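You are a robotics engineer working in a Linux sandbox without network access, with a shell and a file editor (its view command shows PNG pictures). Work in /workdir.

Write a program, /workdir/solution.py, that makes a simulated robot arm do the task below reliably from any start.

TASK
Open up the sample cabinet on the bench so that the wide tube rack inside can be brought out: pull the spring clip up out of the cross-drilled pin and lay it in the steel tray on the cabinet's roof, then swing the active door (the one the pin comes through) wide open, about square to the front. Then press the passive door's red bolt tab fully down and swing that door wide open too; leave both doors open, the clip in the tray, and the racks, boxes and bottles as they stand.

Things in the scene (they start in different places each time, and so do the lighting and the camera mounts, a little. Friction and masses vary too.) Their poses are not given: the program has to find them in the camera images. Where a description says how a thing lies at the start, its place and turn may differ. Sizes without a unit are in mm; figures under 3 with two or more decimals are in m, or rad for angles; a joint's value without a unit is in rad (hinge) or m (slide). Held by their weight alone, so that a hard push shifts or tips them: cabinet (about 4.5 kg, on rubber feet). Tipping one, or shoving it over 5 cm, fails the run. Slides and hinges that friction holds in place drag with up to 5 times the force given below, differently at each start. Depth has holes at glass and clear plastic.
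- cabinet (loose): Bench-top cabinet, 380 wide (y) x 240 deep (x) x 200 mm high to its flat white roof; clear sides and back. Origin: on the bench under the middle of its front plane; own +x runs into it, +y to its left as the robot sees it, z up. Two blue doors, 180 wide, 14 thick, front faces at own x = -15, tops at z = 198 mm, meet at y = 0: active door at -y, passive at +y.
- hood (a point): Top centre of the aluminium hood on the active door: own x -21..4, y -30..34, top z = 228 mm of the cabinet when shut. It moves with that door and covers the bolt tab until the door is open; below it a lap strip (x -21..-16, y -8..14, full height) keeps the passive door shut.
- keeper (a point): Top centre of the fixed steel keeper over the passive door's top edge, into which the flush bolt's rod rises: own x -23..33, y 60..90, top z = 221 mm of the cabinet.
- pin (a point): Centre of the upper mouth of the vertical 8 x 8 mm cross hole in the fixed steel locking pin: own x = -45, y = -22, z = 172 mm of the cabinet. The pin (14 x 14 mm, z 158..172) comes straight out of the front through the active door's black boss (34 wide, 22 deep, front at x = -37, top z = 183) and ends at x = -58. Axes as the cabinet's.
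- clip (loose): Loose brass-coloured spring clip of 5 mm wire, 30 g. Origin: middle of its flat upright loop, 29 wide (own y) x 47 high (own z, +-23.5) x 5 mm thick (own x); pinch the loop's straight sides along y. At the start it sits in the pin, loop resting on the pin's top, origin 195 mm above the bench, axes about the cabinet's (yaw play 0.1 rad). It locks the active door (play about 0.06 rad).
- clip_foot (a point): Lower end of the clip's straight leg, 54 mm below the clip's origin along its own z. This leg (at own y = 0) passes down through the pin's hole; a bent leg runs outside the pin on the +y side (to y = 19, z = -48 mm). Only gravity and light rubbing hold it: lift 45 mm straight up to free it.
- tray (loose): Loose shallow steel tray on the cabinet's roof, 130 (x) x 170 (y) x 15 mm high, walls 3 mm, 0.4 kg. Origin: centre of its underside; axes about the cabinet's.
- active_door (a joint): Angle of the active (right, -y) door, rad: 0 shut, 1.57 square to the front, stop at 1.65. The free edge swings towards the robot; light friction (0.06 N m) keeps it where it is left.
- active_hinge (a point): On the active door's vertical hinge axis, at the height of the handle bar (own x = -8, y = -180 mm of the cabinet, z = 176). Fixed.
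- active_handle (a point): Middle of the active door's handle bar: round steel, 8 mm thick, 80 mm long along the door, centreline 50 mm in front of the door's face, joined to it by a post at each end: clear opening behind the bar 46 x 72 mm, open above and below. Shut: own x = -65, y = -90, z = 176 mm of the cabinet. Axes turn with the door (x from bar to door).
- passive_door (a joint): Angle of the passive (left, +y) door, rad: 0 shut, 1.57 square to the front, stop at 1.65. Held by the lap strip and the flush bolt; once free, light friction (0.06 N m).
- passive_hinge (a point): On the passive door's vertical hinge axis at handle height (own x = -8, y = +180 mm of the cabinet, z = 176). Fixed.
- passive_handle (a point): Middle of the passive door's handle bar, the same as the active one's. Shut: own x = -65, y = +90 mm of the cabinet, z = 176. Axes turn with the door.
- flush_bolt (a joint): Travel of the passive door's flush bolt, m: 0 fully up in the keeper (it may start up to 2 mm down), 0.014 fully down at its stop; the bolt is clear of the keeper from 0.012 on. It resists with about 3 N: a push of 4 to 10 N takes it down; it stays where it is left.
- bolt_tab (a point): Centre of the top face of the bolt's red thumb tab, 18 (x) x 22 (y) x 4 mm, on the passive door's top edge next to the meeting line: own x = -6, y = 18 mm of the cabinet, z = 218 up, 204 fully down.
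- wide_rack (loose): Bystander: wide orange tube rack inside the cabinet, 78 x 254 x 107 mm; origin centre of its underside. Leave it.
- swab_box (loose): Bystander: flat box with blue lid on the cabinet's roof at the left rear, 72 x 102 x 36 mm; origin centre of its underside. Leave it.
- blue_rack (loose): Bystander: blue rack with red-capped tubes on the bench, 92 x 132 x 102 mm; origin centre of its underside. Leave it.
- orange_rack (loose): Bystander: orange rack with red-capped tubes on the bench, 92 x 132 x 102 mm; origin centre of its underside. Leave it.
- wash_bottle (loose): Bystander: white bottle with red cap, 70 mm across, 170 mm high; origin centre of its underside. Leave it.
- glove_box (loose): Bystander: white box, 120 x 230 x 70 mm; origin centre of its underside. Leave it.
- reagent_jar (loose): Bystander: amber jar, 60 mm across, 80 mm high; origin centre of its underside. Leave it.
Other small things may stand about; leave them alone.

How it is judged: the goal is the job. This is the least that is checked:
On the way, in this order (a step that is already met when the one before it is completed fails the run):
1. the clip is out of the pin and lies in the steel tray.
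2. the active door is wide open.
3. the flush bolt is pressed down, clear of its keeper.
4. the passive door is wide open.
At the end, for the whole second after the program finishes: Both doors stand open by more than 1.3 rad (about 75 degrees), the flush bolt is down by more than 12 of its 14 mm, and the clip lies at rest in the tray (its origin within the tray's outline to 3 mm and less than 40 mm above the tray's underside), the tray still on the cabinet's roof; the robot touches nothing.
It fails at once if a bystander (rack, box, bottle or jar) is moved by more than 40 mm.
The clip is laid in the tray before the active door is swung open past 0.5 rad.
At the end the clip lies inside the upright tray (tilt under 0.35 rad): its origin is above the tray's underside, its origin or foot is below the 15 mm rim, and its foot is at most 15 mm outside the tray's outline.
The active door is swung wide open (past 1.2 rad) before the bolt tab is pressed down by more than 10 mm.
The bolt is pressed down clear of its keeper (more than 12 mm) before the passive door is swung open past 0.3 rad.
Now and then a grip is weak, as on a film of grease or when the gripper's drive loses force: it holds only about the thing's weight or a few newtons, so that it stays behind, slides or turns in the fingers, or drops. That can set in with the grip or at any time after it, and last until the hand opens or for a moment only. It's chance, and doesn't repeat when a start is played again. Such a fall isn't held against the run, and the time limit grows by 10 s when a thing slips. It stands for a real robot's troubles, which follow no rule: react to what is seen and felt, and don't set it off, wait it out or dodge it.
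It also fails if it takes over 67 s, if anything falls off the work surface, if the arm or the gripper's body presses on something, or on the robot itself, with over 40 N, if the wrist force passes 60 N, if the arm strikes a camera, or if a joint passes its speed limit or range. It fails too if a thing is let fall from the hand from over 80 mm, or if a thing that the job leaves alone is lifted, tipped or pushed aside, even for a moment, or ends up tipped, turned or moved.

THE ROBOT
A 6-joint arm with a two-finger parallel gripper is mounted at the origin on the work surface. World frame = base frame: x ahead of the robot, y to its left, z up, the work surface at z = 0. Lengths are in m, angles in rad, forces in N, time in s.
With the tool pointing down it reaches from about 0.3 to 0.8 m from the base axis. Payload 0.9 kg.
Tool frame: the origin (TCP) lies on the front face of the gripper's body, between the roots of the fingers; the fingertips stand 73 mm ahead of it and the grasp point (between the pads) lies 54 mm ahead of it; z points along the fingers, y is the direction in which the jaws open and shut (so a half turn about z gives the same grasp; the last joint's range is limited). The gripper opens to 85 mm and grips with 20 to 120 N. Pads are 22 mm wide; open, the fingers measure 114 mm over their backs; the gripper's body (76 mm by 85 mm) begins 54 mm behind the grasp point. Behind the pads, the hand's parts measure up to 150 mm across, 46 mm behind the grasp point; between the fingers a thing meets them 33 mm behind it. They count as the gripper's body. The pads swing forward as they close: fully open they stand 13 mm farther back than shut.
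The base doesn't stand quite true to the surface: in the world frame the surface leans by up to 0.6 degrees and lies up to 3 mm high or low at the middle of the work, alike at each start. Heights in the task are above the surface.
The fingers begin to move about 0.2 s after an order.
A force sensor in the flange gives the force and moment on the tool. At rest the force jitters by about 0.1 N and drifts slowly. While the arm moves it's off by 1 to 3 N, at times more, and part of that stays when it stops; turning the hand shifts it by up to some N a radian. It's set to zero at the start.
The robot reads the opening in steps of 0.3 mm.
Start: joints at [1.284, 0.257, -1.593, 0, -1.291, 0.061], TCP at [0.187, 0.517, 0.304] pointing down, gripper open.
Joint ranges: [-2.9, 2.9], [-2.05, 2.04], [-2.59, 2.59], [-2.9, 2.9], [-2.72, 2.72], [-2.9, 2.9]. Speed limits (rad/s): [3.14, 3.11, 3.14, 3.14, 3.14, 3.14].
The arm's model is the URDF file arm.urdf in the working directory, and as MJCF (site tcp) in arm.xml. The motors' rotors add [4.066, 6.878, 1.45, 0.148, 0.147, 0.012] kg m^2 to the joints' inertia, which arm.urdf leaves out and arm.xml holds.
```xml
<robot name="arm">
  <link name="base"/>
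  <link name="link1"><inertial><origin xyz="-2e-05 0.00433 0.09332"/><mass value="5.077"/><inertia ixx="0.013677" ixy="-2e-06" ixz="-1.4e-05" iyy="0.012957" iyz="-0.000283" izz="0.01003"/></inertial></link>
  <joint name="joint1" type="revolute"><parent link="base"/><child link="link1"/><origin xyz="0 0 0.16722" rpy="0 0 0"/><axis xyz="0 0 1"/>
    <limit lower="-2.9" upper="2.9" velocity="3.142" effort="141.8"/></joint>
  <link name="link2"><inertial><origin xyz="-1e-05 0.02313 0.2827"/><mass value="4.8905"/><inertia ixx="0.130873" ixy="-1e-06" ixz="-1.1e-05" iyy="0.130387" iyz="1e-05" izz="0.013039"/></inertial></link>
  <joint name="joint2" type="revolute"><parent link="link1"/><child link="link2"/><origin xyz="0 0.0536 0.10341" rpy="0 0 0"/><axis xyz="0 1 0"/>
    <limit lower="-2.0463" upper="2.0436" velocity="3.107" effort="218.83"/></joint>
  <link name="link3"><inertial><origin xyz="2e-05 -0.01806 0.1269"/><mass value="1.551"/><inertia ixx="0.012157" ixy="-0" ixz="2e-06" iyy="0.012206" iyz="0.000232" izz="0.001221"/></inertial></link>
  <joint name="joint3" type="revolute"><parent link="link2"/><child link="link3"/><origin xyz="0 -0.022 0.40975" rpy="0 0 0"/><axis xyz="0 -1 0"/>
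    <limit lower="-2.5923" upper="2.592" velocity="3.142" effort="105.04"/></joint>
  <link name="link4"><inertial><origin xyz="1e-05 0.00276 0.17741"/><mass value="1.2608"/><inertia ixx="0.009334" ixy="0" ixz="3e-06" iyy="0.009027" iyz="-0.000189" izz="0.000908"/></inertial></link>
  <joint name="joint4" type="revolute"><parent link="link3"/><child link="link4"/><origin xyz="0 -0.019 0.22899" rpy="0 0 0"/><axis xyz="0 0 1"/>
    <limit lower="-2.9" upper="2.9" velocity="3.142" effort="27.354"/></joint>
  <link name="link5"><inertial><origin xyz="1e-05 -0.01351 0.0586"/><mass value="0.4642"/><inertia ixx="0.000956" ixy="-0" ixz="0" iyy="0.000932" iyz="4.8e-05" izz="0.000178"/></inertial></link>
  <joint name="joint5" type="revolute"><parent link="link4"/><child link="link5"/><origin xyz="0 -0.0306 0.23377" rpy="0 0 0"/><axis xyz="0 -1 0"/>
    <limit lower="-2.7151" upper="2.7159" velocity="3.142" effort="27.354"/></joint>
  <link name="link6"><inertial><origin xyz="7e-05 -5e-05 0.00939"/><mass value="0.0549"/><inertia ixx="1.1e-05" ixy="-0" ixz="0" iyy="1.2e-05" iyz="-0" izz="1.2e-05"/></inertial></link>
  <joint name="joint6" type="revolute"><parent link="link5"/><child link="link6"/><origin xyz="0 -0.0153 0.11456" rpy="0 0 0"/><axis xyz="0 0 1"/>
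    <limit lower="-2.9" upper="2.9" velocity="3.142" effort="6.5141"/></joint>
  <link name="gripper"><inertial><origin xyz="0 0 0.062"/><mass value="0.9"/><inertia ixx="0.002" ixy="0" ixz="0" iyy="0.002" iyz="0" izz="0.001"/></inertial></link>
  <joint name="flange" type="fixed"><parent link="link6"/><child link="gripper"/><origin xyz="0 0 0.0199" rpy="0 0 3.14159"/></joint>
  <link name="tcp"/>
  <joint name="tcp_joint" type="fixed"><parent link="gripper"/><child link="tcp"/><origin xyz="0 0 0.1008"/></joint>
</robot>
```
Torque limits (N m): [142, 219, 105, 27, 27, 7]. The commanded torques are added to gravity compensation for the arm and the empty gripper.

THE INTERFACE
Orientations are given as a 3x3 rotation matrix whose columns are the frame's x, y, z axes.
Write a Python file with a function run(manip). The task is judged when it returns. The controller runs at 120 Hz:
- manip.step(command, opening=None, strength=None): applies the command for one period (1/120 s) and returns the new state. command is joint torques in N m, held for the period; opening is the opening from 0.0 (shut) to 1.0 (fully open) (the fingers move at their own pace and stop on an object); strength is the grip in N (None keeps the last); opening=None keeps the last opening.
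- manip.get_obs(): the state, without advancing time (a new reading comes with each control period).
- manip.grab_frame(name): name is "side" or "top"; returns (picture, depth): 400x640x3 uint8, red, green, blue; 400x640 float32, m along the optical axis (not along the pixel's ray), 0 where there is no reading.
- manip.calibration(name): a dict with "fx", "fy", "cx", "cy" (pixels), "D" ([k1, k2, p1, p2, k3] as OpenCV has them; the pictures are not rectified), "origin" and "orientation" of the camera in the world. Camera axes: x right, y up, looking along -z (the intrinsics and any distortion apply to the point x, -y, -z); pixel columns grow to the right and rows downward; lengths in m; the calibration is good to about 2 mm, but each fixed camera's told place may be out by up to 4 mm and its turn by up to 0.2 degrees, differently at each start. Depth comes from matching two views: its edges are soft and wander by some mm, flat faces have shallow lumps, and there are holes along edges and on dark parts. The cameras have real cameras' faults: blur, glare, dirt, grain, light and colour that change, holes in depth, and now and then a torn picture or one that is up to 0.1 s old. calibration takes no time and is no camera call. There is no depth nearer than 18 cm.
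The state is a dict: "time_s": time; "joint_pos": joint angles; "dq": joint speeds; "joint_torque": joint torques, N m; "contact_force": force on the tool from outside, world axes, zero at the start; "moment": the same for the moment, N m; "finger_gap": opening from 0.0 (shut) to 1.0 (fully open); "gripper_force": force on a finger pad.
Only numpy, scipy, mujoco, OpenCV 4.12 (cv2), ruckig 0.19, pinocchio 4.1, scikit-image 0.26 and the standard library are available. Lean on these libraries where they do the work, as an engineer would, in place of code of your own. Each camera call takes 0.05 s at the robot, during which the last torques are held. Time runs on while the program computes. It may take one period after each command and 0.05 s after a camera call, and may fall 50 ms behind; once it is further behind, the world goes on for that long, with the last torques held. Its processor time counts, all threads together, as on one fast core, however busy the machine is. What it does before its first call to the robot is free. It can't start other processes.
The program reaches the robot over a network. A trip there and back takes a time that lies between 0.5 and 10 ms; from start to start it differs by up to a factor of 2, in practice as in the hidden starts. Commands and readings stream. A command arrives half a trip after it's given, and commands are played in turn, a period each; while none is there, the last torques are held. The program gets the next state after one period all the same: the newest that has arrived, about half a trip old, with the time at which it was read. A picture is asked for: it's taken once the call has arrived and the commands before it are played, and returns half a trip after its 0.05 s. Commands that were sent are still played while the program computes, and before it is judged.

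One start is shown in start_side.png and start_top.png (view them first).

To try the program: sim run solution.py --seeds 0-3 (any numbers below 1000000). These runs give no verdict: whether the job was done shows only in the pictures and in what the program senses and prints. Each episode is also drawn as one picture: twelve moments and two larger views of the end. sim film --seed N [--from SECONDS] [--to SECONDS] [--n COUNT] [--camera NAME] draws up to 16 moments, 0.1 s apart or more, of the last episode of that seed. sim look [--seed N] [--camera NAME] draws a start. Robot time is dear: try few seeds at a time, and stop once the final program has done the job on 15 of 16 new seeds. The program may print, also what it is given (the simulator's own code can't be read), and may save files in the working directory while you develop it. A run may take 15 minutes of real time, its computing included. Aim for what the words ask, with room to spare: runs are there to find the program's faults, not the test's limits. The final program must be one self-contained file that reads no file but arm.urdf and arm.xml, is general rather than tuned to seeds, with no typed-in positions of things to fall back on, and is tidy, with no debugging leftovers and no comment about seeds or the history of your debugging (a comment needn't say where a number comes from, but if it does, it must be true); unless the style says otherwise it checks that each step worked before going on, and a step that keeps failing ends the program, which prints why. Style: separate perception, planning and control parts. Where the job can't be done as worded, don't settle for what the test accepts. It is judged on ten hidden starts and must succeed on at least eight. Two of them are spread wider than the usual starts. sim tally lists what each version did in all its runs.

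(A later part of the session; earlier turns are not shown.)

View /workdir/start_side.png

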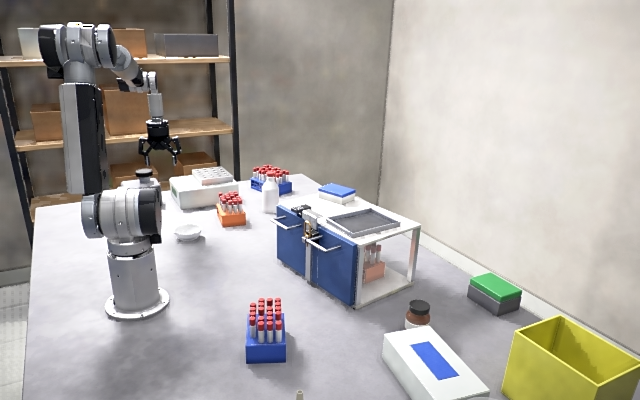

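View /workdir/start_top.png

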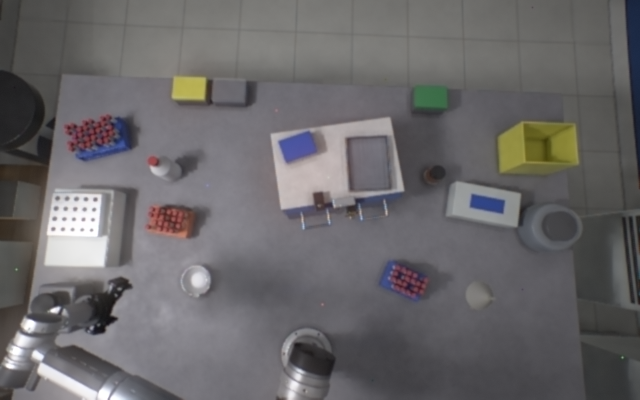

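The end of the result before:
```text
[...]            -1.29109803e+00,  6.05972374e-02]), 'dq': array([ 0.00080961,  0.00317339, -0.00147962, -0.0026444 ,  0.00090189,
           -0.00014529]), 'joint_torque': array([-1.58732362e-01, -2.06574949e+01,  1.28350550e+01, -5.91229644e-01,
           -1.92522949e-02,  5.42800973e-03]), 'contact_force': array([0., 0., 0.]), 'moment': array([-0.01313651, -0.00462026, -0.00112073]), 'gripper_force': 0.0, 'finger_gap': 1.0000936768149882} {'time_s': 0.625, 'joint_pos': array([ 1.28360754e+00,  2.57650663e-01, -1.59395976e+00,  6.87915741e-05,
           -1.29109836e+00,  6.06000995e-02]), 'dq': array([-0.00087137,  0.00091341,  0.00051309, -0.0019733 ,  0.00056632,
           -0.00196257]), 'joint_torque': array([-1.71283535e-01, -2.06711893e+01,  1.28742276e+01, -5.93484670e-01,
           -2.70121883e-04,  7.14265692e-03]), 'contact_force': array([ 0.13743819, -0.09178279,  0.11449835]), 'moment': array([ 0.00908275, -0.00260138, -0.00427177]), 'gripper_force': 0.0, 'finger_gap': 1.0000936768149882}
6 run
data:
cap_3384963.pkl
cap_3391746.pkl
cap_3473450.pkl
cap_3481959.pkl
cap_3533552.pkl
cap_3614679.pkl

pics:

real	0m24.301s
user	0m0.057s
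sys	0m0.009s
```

```bash
cd /workdir; i=0; for k in 3533552 3384963 3481959 3614679 3391746 3473450; do mv data/cap_$k.pkl data/s$i.pkl; i=$((i+1)); done
cat > dev/v1.py <<'E'
import pickle,numpy as np,cv2
rows=[]
for s in range(6):
    d=pickle.load(open(f'data/s{s}.pkl','rb'))
    rows.append(np.hstack([d[n][0][0] for n in('top','side')]))
cv2.imwrite('pics/a.png',np.vstack(rows[1:5])[...,::-1])
d=pickle.load(open('data/s0.pkl','rb'))
out=[]
for n,(x,y) in (('top',(260,110)),('side',(265,180))):
    im=np.mean([f[0] for f in d[n]],0).astype(np.uint8)[y:y+130,x:x+160]
    z=d[n][0][1][y:y+130,x:x+160]
    lo,hi=np.percentile(z[z>0],[1,90])
    c=cv2.applyColorMap(np.clip((z-lo)/(hi-lo)*255,0,255).astype(np.uint8),cv2.COLORMAP_TURBO);c[z==0]=0
    out.append(np.hstack([cv2.resize(im[...,::-1],None,fx=6,fy=6,interpolation=cv2.INTER_CUBIC),cv2.resize(c,None,fx=6,fy=6,interpolation=cv2.INTER_NEAREST)]))
cv2.imwrite('pics/b.png',np.vstack(out))
E
python dev/v1.py
```

View /workdir/pics/a.png

View /workdir/pics/b.png

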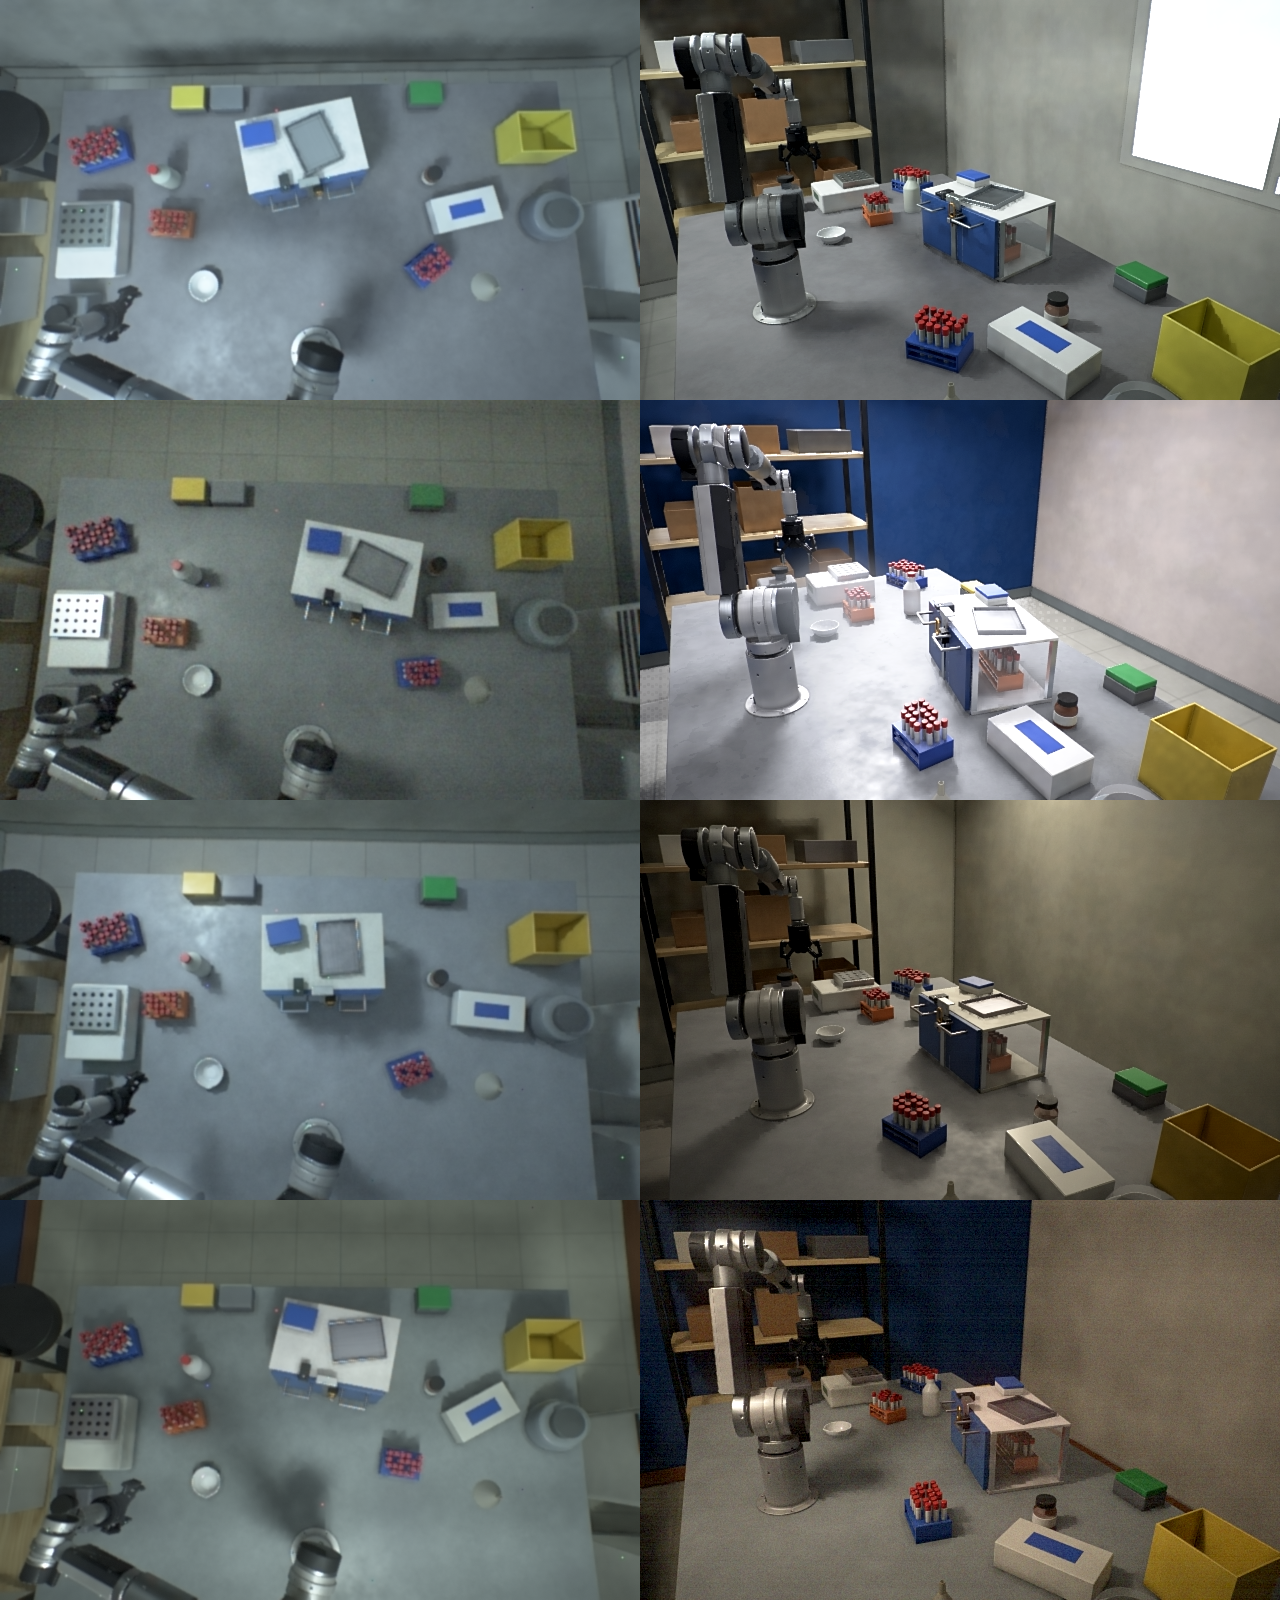

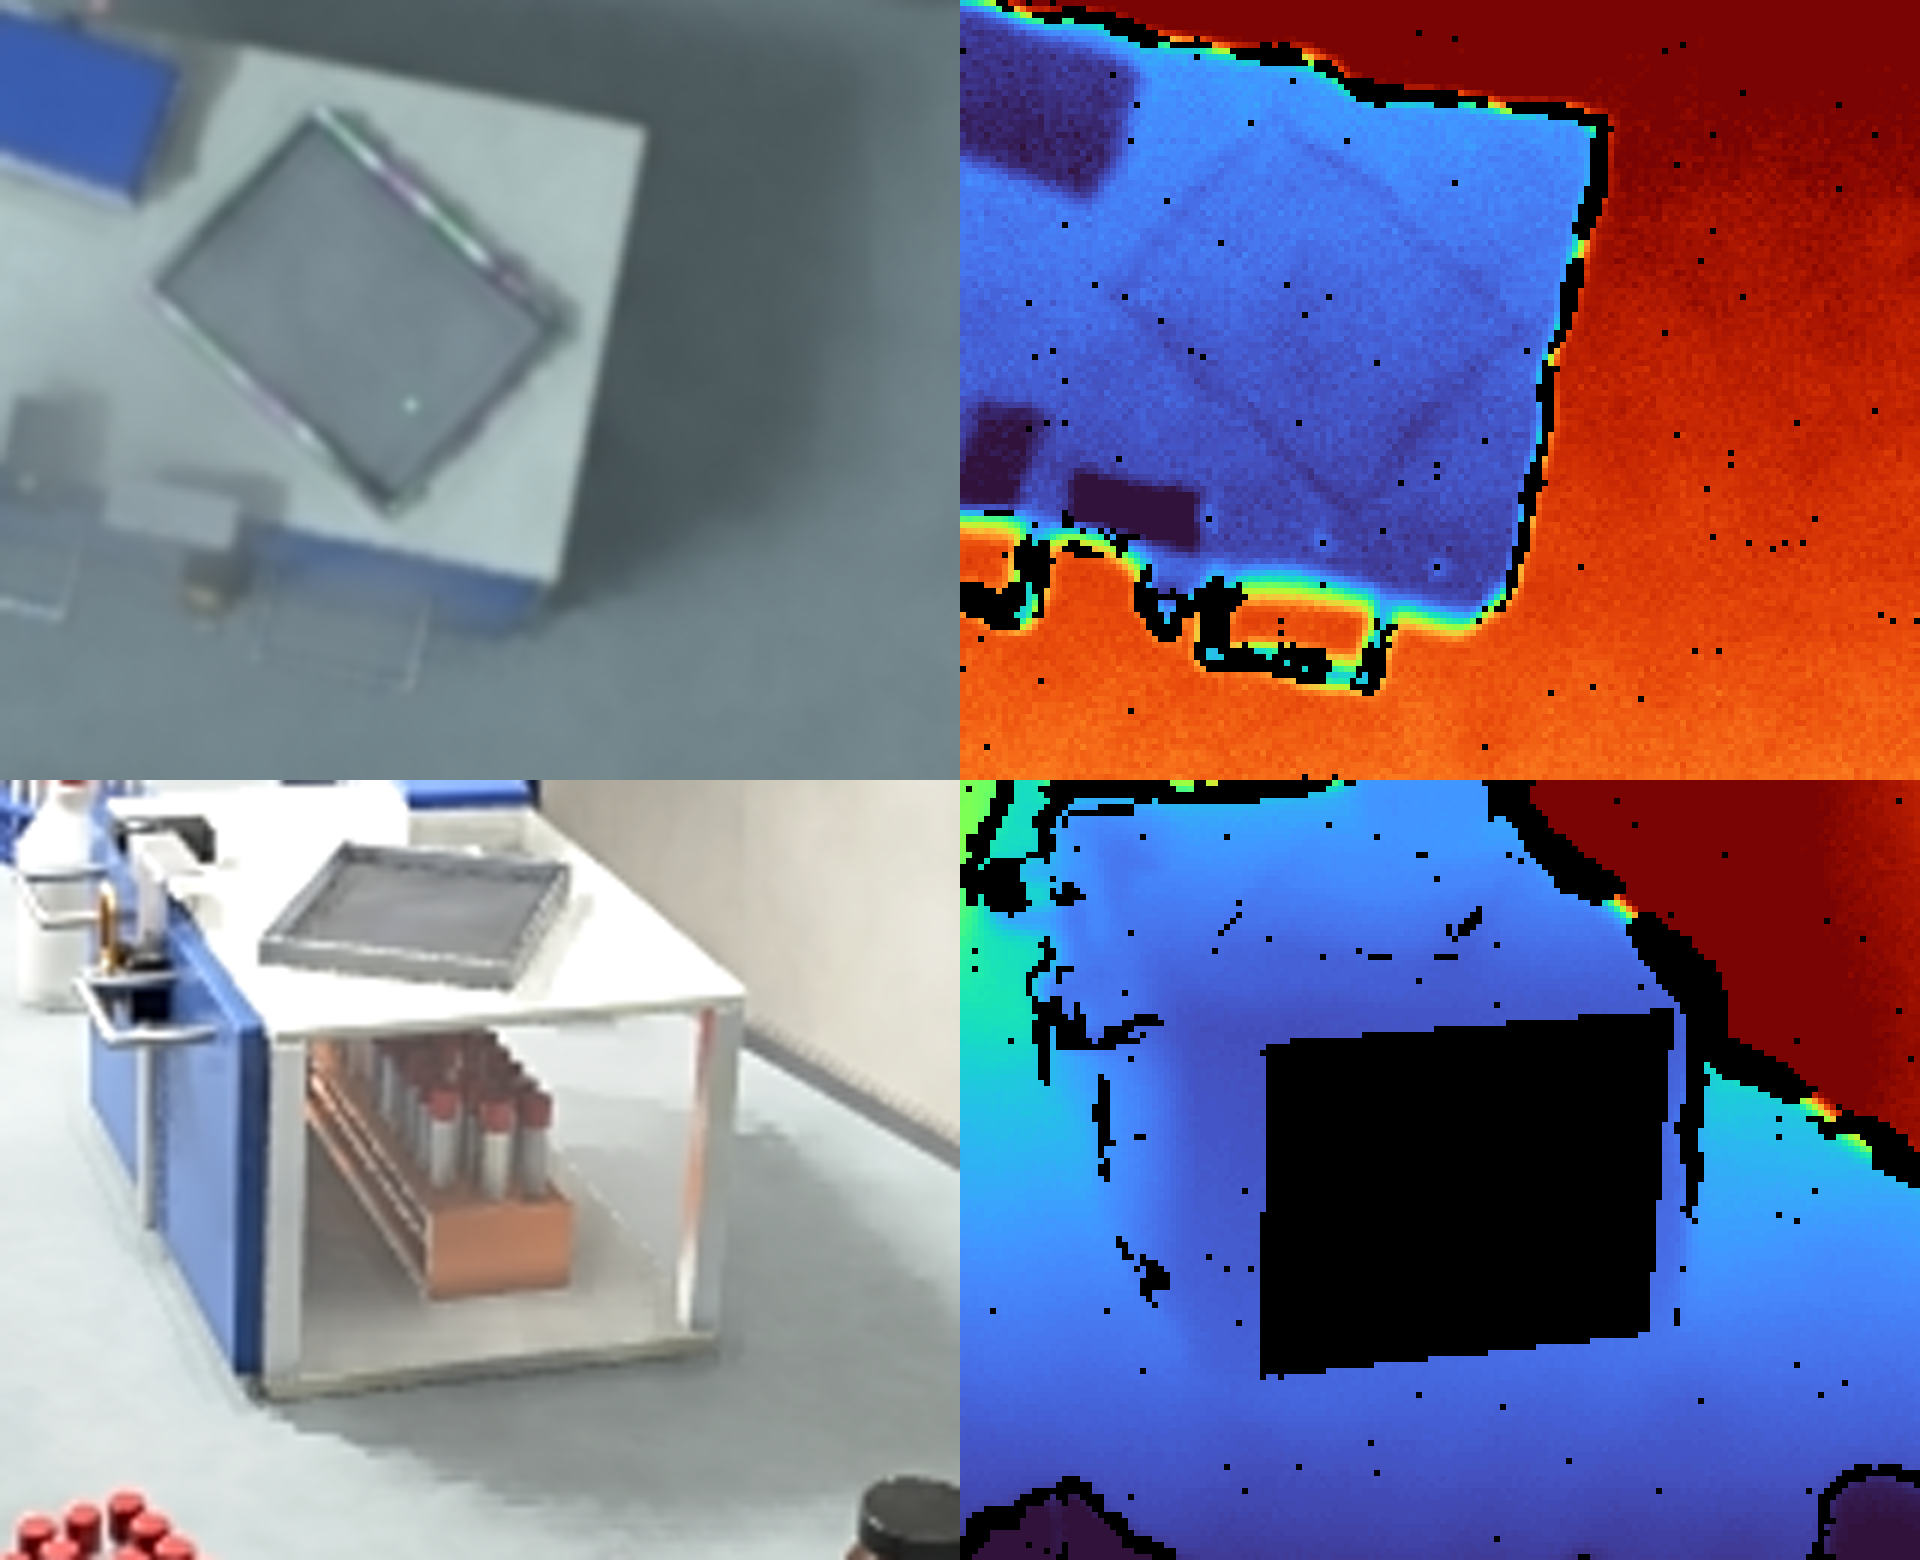

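```bash
cd /workdir; sim look --seed 1 --camera foo; sim look --seed 1 --camera side; cat > dev/v2.py <<'E'
import pickle,numpy as np,cv2
from scipy import ndimage as ni
def cloud(c,z):
    K=np.array([[c['fx'],0,c['cx']],[0,c['fy'],c['cy']],[0,0,1]])
    u,v=np.meshgrid(np.arange(640.),np.arange(400.))
    n=cv2.undistortPoints(np.stack([u,v],-1).reshape(-1,1,2),K,c['D']).reshape(400,640,2)
    r=np.stack([n[...,0],-n[...,1],-np.ones_like(u)],-1)@c['orientation'].T
    return c['origin']+r*z[...,None]
def plane(P):
    k=np.ones(len(P),bool)
    for i in range(6):
        A=np.c_[P[:,0]-.55,P[:,1],np.ones(len(P))];w=np.linalg.lstsq(A[k],P[k,2],rcond=None)[0];r=P[:,2]-A@w;k=abs(r)<2.5*1.48*np.median(abs(r))
    return np.round(w*1e3,1),round(r[k].std()*1e3,2)
out=[]
for s in range(6):
    d=pickle.load(open(f'data/s{s}.pkl','rb'))
    for n in('top','side'):
        Z=np.array([f[1] for f in d[n]]);Z[Z==0]=np.nan
        z=np.nanmedian(Z,0);P=cloud(d['cal'][n],z)
        box=(P[...,0]>.2)&(P[...,0]<.9)&(abs(P[...,1])<.4)
        print(s,n,'table',plane(P[box&(abs(P[...,2])<.02)]),'roof',plane(P[box&(abs(P[...,2]-.2)<.015)]),'tnoise',np.nanmedian(np.nanstd(Z,0)[box]))
        if n=='top':
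            m=box&(abs(P[...,2]-.2)<.015);print(np.median(P[m],0))
            v,u=[int(np.median(a)) for a in np.nonzero(m)]
            h=np.nan_to_num(P[v-70:v+80,u-80:u+80,2])
            out.append(cv2.resize(cv2.applyColorMap(np.clip((h-.18)/.06*255,0,255).astype(np.uint8),cv2.COLORMAP_TURBO),None,fx=4,fy=4,interpolation=0))
cv2.imwrite('pics/a.png',np.vstack([np.hstack(out[:3]),np.hstack(out[3:])]))
E
python -W ignore dev/v2.py
```

View /workdir/pics/a.png

```text
picture: /workdir/pics/look_2.png
0 top table (array([-7.3,  5.5,  2. ]), np.float64(1.93)) roof (array([-1.500e+00,  1.000e-01,  2.029e+02]), np.float64(2.4)) tnoise 0.0023521036
[0.61281808 0.01386041 0.20253489]
0 side table (array([-11. ,   2.8,   1.1]), np.float64(2.54)) roof (array([ -0.5,  20. , 202.2]), np.float64(4.07)) tnoise 0.0040624365
1 top table (array([-8.3,  7.9,  4.2]), np.float64(2.03)) roof (array([ -1.9,   6.2, 204.1]), np.float64(2.47)) tnoise 0.0024425802
[0.65161202 0.0168113  0.20377484]
1 side table (array([-9. ,  2.7, -2. ]), np.float64(2.53)) roof (array([  0.6,  24. , 198.7]), np.float64(4.35)) tnoise 0.0038308406
2 top table (array([-4.9,  3.3,  3.7]), np.float64(1.96)) roof (array([  4.7,   1.6, 204.5]), np.float64(2.53)) tnoise 0.0024203844
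[ 0.58318629 -0.1639011   0.2042356 ]
2 side table (array([-0.5,  8.1,  6.4]), np.float64(2.34)) roof (array([  4.6,  16.4, 208.1]), np.float64(3.78)) tnoise 0.003730051
3 top table (array([-7.1,  1.2,  3.4]), np.float64(2.01)) roof (array([  1.5,   1.1, 204.2]), np.float64(2.27)) tnoise 0.002453813
[ 0.61206314 -0.03047373  0.20406825]
3 side table (array([-6.8, -1.2, -4.8]), np.float64(2.28)) roof (array([  7.7,  16.3, 197.7]), np.float64(4.79)) tnoise 0.0036184734
4 top table (array([-8.4,  3.5, -4.4]), np.float64(2.1)) roof (array([ -0.7,  -1. , 196.2]), np.float64(2.34)) tnoise 0.0024956127
[ 0.66258223 -0.07503784  0.1961901 ]
4 side table (array([-7.6,  4.5,  5.7]), np.float64(2.42)) roof (array([ 16.5,  15.3, 205.2]), np.float64(3.37)) tnoise 0.0037978645
5 top table (array([-6.8,  3.9, -0.7]), np.float64(1.98)) roof (array([-2.200e+00, -2.000e-01,  2.002e+02]), np.float64(2.56)) tnoise 0.0024181127
[0.66295198 0.11656345 0.19965995]
5 side table (array([-6.2,  4.4,  5.5]), np.float64(2.34)) roof (array([  9.9,  14.2, 204.7]), np.float64(3.76)) tnoise 0.003955992
refused: cameras: side, top
```

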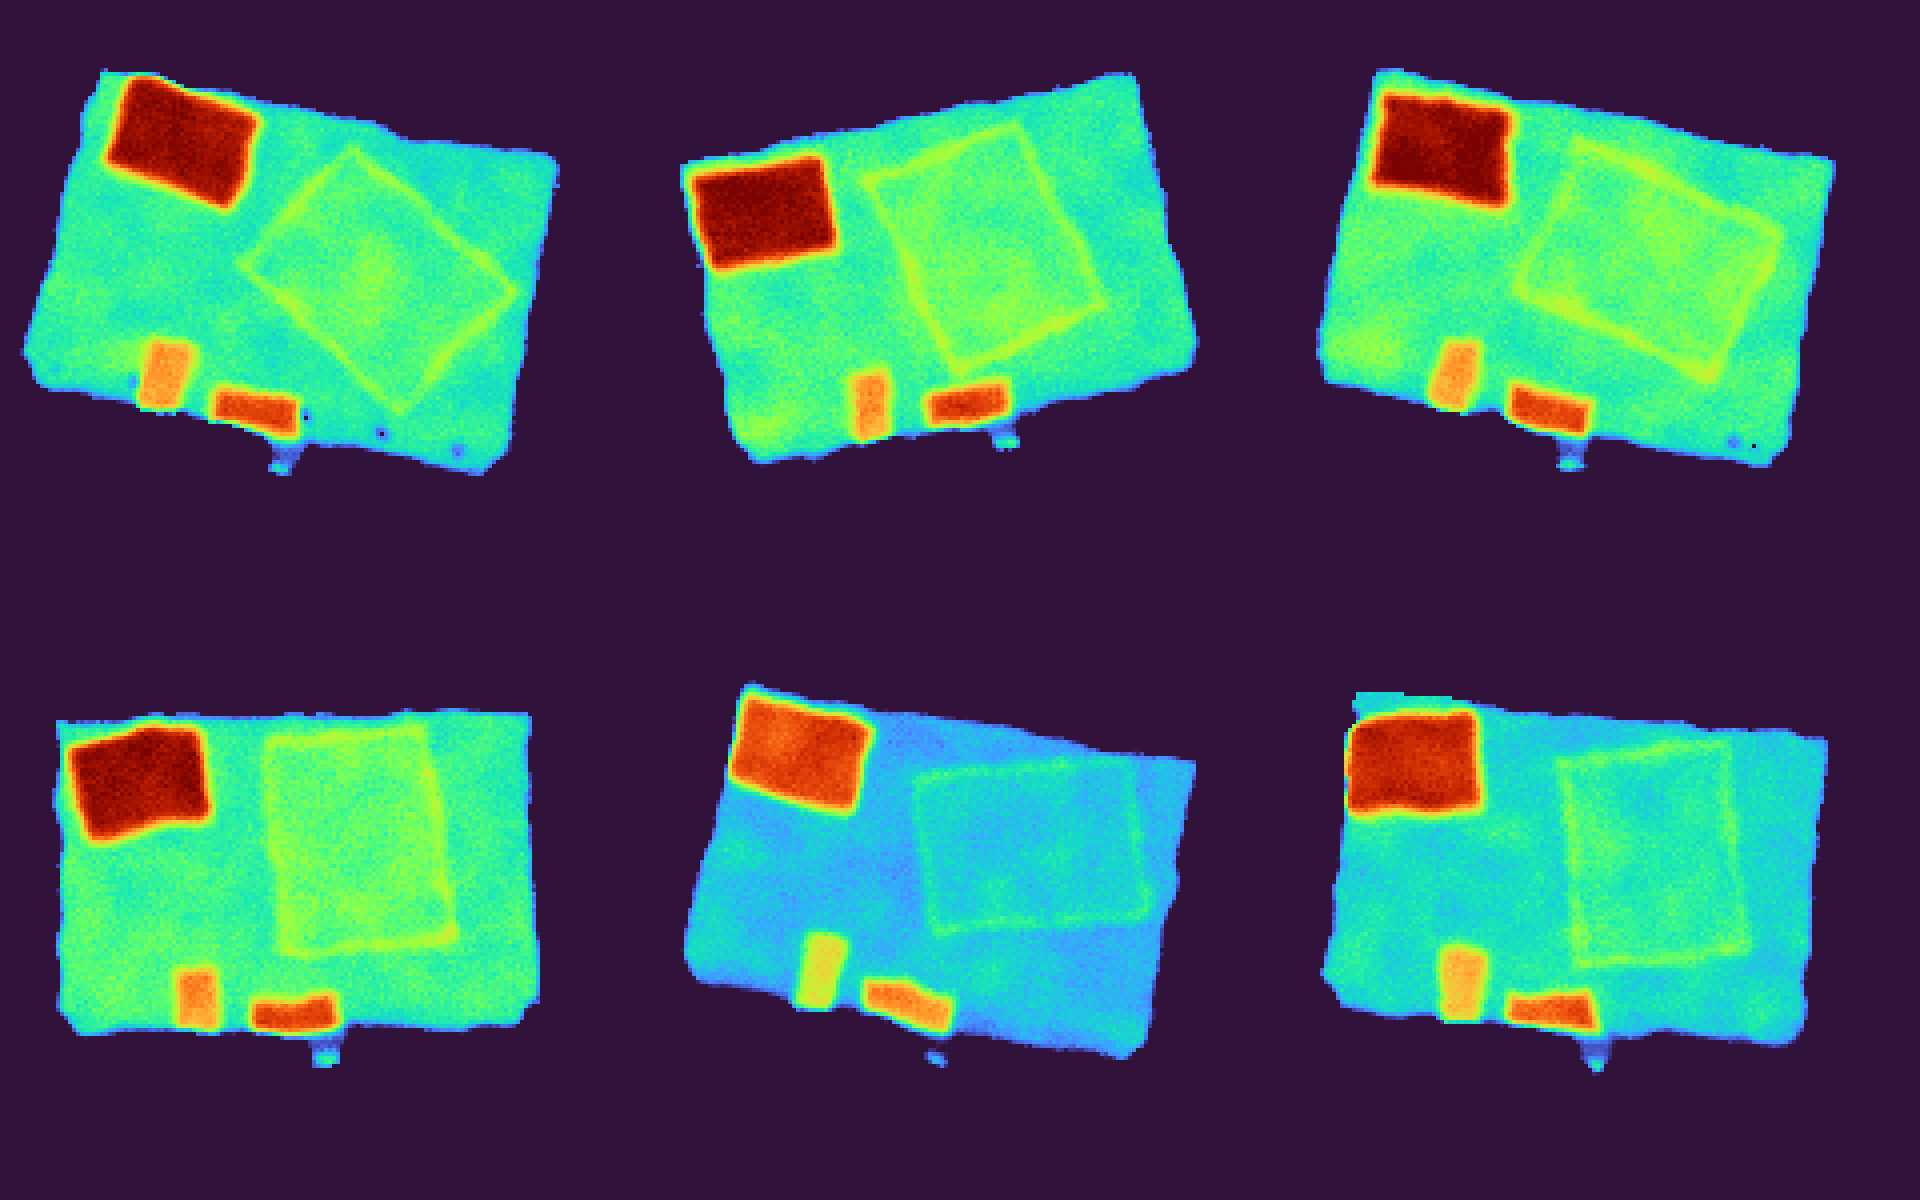

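```bash
cd /workdir; cat > dev/sysid.py <<'E'
import numpy as np, pickle, mujoco
def run(m):
    M=mujoco.MjModel.from_xml_path('arm.xml');M.opt.gravity[:]=0;D=mujoco.MjData(M)
    o=m.get_obs();q0=o['joint_pos'].copy();L=[];H=np.zeros((6,6))
    W=[q0,q0+[-.6,-.25,.15,.5,.3,1.],q0+[-.65,-.2,.1,.4,.2,.9],q0+[-1.2,-.1,.05,-.4,-.3,-.8],q0+[-1.1,-.2,.2,-.2,-.1,-.5]]
    k=0
    for a,b in zip(W,W[1:]):
        T=1.5
        for i in range(int((T+.4)*120)):
            u=min(i/120/T,1);s=10*u**3-15*u**4+6*u**5;sd=30*u*u*(1-u)**2/T;sdd=60*u*(1-u)*(1-2*u)/T/T
            r,v,acc=a+(b-a)*s,(b-a)*sd,(b-a)*sdd
            D.qpos[:]=o['joint_pos'];D.qvel[:]=v;mujoco.mj_forward(M,D)
            x=np.zeros(6);w=np.array([18,18,18,20,20,25.])
            mujoco.mj_mulM(M,D,x,acc+w*w*(r-o['joint_pos'])+1.5*w*(v-o['dq']))
            tau=x+D.qfrc_bias
            L.append(dict(o,r=r,v=v,a=acc,tau=tau));o=m.step(tau,opening=0. if 100<k<400 else 1.,strength=40);k+=1
    pickle.dump(L,open('data/id_%d.pkl'%(m.calibration('top')['origin'][0]*1e7),'wb'))
E
sim run dev/sysid.py --seeds 0-1; python -c "import matplotlib; print(matplotlib.__version__)"
cat > dev/ida.py <<'E'
import numpy as np,pickle,glob,mujoco
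from scipy.signal import savgol_filter as sg
np.set_printoptions(precision=3,suppress=True,linewidth=170)
M=mujoco.MjModel.from_xml_path('arm.xml');D=mujoco.MjData(M)
for f in glob.glob('data/id_*'):
    L=pickle.load(open(f,'rb'));g=lambda k:np.array([l[k] for l in L])
    t,q,dq,tau,r,jt=map(g,('time_s','joint_pos','dq','tau','r','joint_torque'))
    print(f,t[:8]*120,np.unique(np.round(t*120-np.arange(len(t)),2),return_counts=True))
    print('maxerr',abs(r-q).max(0)*1e3);print((r-q)[[227,455,683,-1]]*1e3)
    a=sg(dq,15,2,deriv=1,delta=1/120,axis=0);I=[];G=[]
    for i in range(len(t)):
        D.qpos[:]=q[i];D.qvel[:]=0;D.qacc[:]=0;mujoco.mj_inverse(M,D);G.append(D.qfrc_inverse.copy())
        D.qvel[:]=dq[i];D.qacc[:]=a[i];mujoco.mj_inverse(M,D);I.append(D.qfrc_inverse-G[-1])
    I=np.array(I);G=np.array(G);ts=sg(np.roll(tau,1,0),15,2,axis=0)
    for j in range(6):
        k=abs(dq[:,j])>.02;A=np.c_[I[k,j],np.sign(dq[k,j]),dq[k,j],np.ones(k.sum())]
        w=np.linalg.lstsq(A,ts[k,j],rcond=None)[0];w2=np.linalg.lstsq(A,(jt-G)[k,j],rcond=None)[0];print(j,w,(A@w-ts[k,j]).std().round(3),w2)
    print(g('finger_gap')[100:260:8],g('gripper_force')[100:300:8],g('finger_gap')[400:560:8])
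    print(g('contact_force')[::30].T)
E
python dev/ida.py
```

```text
seed 0: ran (8.9 s)
  peaks (forces smoothed over 0.04 s; joint_speed as a share of its limit): {'wrist_N': 1.12, 'joint_speed': 0.65}
seed 1: ran (8.9 s)
  peaks (forces smoothed over 0.04 s; joint_speed as a share of its limit): {'wrist_N': 1.12, 'joint_speed': 0.65}
seed 0 drawn, picture: /workdir/pics/film_8_0.png
seed 1 drawn, picture: /workdir/pics/film_8_1.png
2 run
data/id_3384963.pkl [0.    0.996 2.004 3.    3.996 5.004 6.    6.996] (array([0.]), array([912]))
maxerr [ 5.969  4.073  6.378 19.869 13.708 65.005]
[[ -3.538  -3.139   4.587  14.572  10.214  25.191]
 [ -2.869   3.005  -4.775 -11.472 -11.185 -25.522]
 [ -2.707   3.462  -5.955 -14.34  -11.845 -25.52 ]
 [  2.777  -3.196   5.565  13.654  11.256  25.488]]
0 [0.994 5.001 5.167 0.018] 0.09 [ 0.917  5.019  4.926 -0.101]
1 [ 1.02   9.839  7.732 -0.012] 0.142 [0.973 9.795 8.087 0.157]
2 [1.01  4.37  2.04  0.007] 0.037 [ 0.96   4.354  1.959 -0.014]
3 [0.954 0.969 0.439 0.004] 0.012 [ 0.912  0.984  0.329 -0.014]
4 [ 0.973  0.927  0.323 -0.002] 0.01 [ 0.955  0.933  0.216 -0.013]
5 [0.988 0.21  0.185 0.   ] 0.002 [0.612 0.209 0.06  0.   ]
[1.    1.    1.    1.    0.923 0.816 0.706 0.588 0.471 0.346 0.221 0.099 0.004 0.    0.    0.    0.    0.    0.    0.   ] [0. 0. 0. 0. 0. 0. 0. 0. 0. 0. 0. 0. 0. 0. 0. 0. 0. 0. 0. 0. 0. 0. 0. 0. 0.] [0.    0.    0.    0.    0.099 0.213 0.331 0.449 0.563 0.68  0.791 0.901 0.993 1.    1.    1.    1.    1.    1.    1.   ]
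[[  0.     -0.091  -2.764  -4.004  -7.586  -8.857  -9.866  -9.7    -9.718  -9.247  -9.425  -9.539 -10.381  -8.88   -9.633  -9.459 -10.582  -9.177  -6.759  -2.991
   -3.749  -1.572  -1.359  -1.344  -2.487  -2.384  -2.849  -3.648  -4.38   -5.274  -5.198]
 [  0.      0.447   1.025  -0.735  -2.292  -0.24    0.176   0.377   0.398   0.882   1.501   0.25    0.087   1.017   0.849   0.728   1.958  -1.121   1.417  -0.29
   -0.623   2.373   2.094   2.369   1.034   2.176  -0.568  -0.15   -0.397  -0.759  -0.676]
 [  0.     -1.879  -0.309  -7.188  -2.294  -4.286  -5.182  -5.024  -5.093  -5.391  -4.337  -2.864  -3.903  -4.163  -3.418  -3.395  -4.562  -3.873   0.247   2.092
    3.022   1.134   1.957   1.916   1.562   2.495   0.522   1.563   1.006   0.476   0.612]]
data/id_3533552.pkl [0.    0.996 2.004 3.    3.996 5.004 6.    6.996] (array([0.]), array([912]))
maxerr [ 6.01   4.05   6.375 19.882 13.71  65.02 ]
[[ -3.554  -3.024   4.66   14.509  10.268  25.224]
 [ -2.839   3.031  -4.793 -11.384 -11.23  -25.529]
 [ -2.681   3.405  -5.965 -14.398 -11.869 -25.522]
 [  2.808  -3.13    5.505  13.602  11.283  25.478]]
0 [0.994 4.989 5.19  0.02 ] 0.091 [ 0.917  5.008  4.951 -0.097]
1 [ 1.022  9.834  7.77  -0.012] 0.138 [0.975 9.791 8.109 0.154]
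2 [1.011 4.364 2.09  0.004] 0.044 [ 0.964  4.35   2.006 -0.016]
3 [0.953 0.968 0.44  0.004] 0.012 [ 0.915  0.984  0.329 -0.014]
4 [ 0.971  0.926  0.326 -0.002] 0.01 [ 0.952  0.932  0.22  -0.013]
5 [0.988 0.21  0.185 0.   ] 0.002 [0.566 0.208 0.06  0.   ]
[1.    1.    1.    1.    0.923 0.816 0.706 0.588 0.471 0.346 0.221 0.099 0.004 0.    0.    0.    0.    0.    0.    0.   ] [0. 0. 0. 0. 0. 0. 0. 0. 0. 0. 0. 0. 0. 0. 0. 0. 0. 0. 0. 0. 0. 0. 0. 0. 0.] [0.    0.    0.    0.    0.099 0.213 0.331 0.449 0.563 0.68  0.791 0.901 0.993 1.    1.    1.    1.    1.    1.    1.   ]
[[  0.     -0.436   1.625   2.087   7.828   6.991   7.038   7.415   7.102   6.461   6.588   7.558   6.633   7.239   6.856   6.835   5.222   7.392   7.336   4.749
    4.943   2.894   2.94    3.131   3.608   1.63    1.564   4.08    4.115   4.235   4.454]
 [  0.      0.364  -0.563  -5.523  -7.794 -11.097 -10.532 -10.586 -10.659 -10.544 -11.167 -10.228 -12.143 -11.255 -10.788 -10.896  -8.768 -10.148  -5.533  -6.263
   -4.192  -3.153  -1.877  -1.857  -1.656  -3.04   -3.077  -2.722  -2.197  -2.204  -2.493]
 [  0.     -1.099   1.034   2.791   0.142   1.081  -0.283  -0.509  -0.262   0.108  -0.293  -0.695   0.514   0.903   0.758   0.606   0.721   3.165  -0.103   0.808
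   -3.011  -3.337  -3.793  -3.726  -3.813  -3.093  -2.64    0.025   0.486   0.202   0.472]]
Traceback (most recent call last):
  File "<string>", line 1, in <module>
    import matplotlib; print(matplotlib.__version__)
    ^^^^^^^^^^^^^^^^^
ModuleNotFoundError: No module named 'matplotlib'
```

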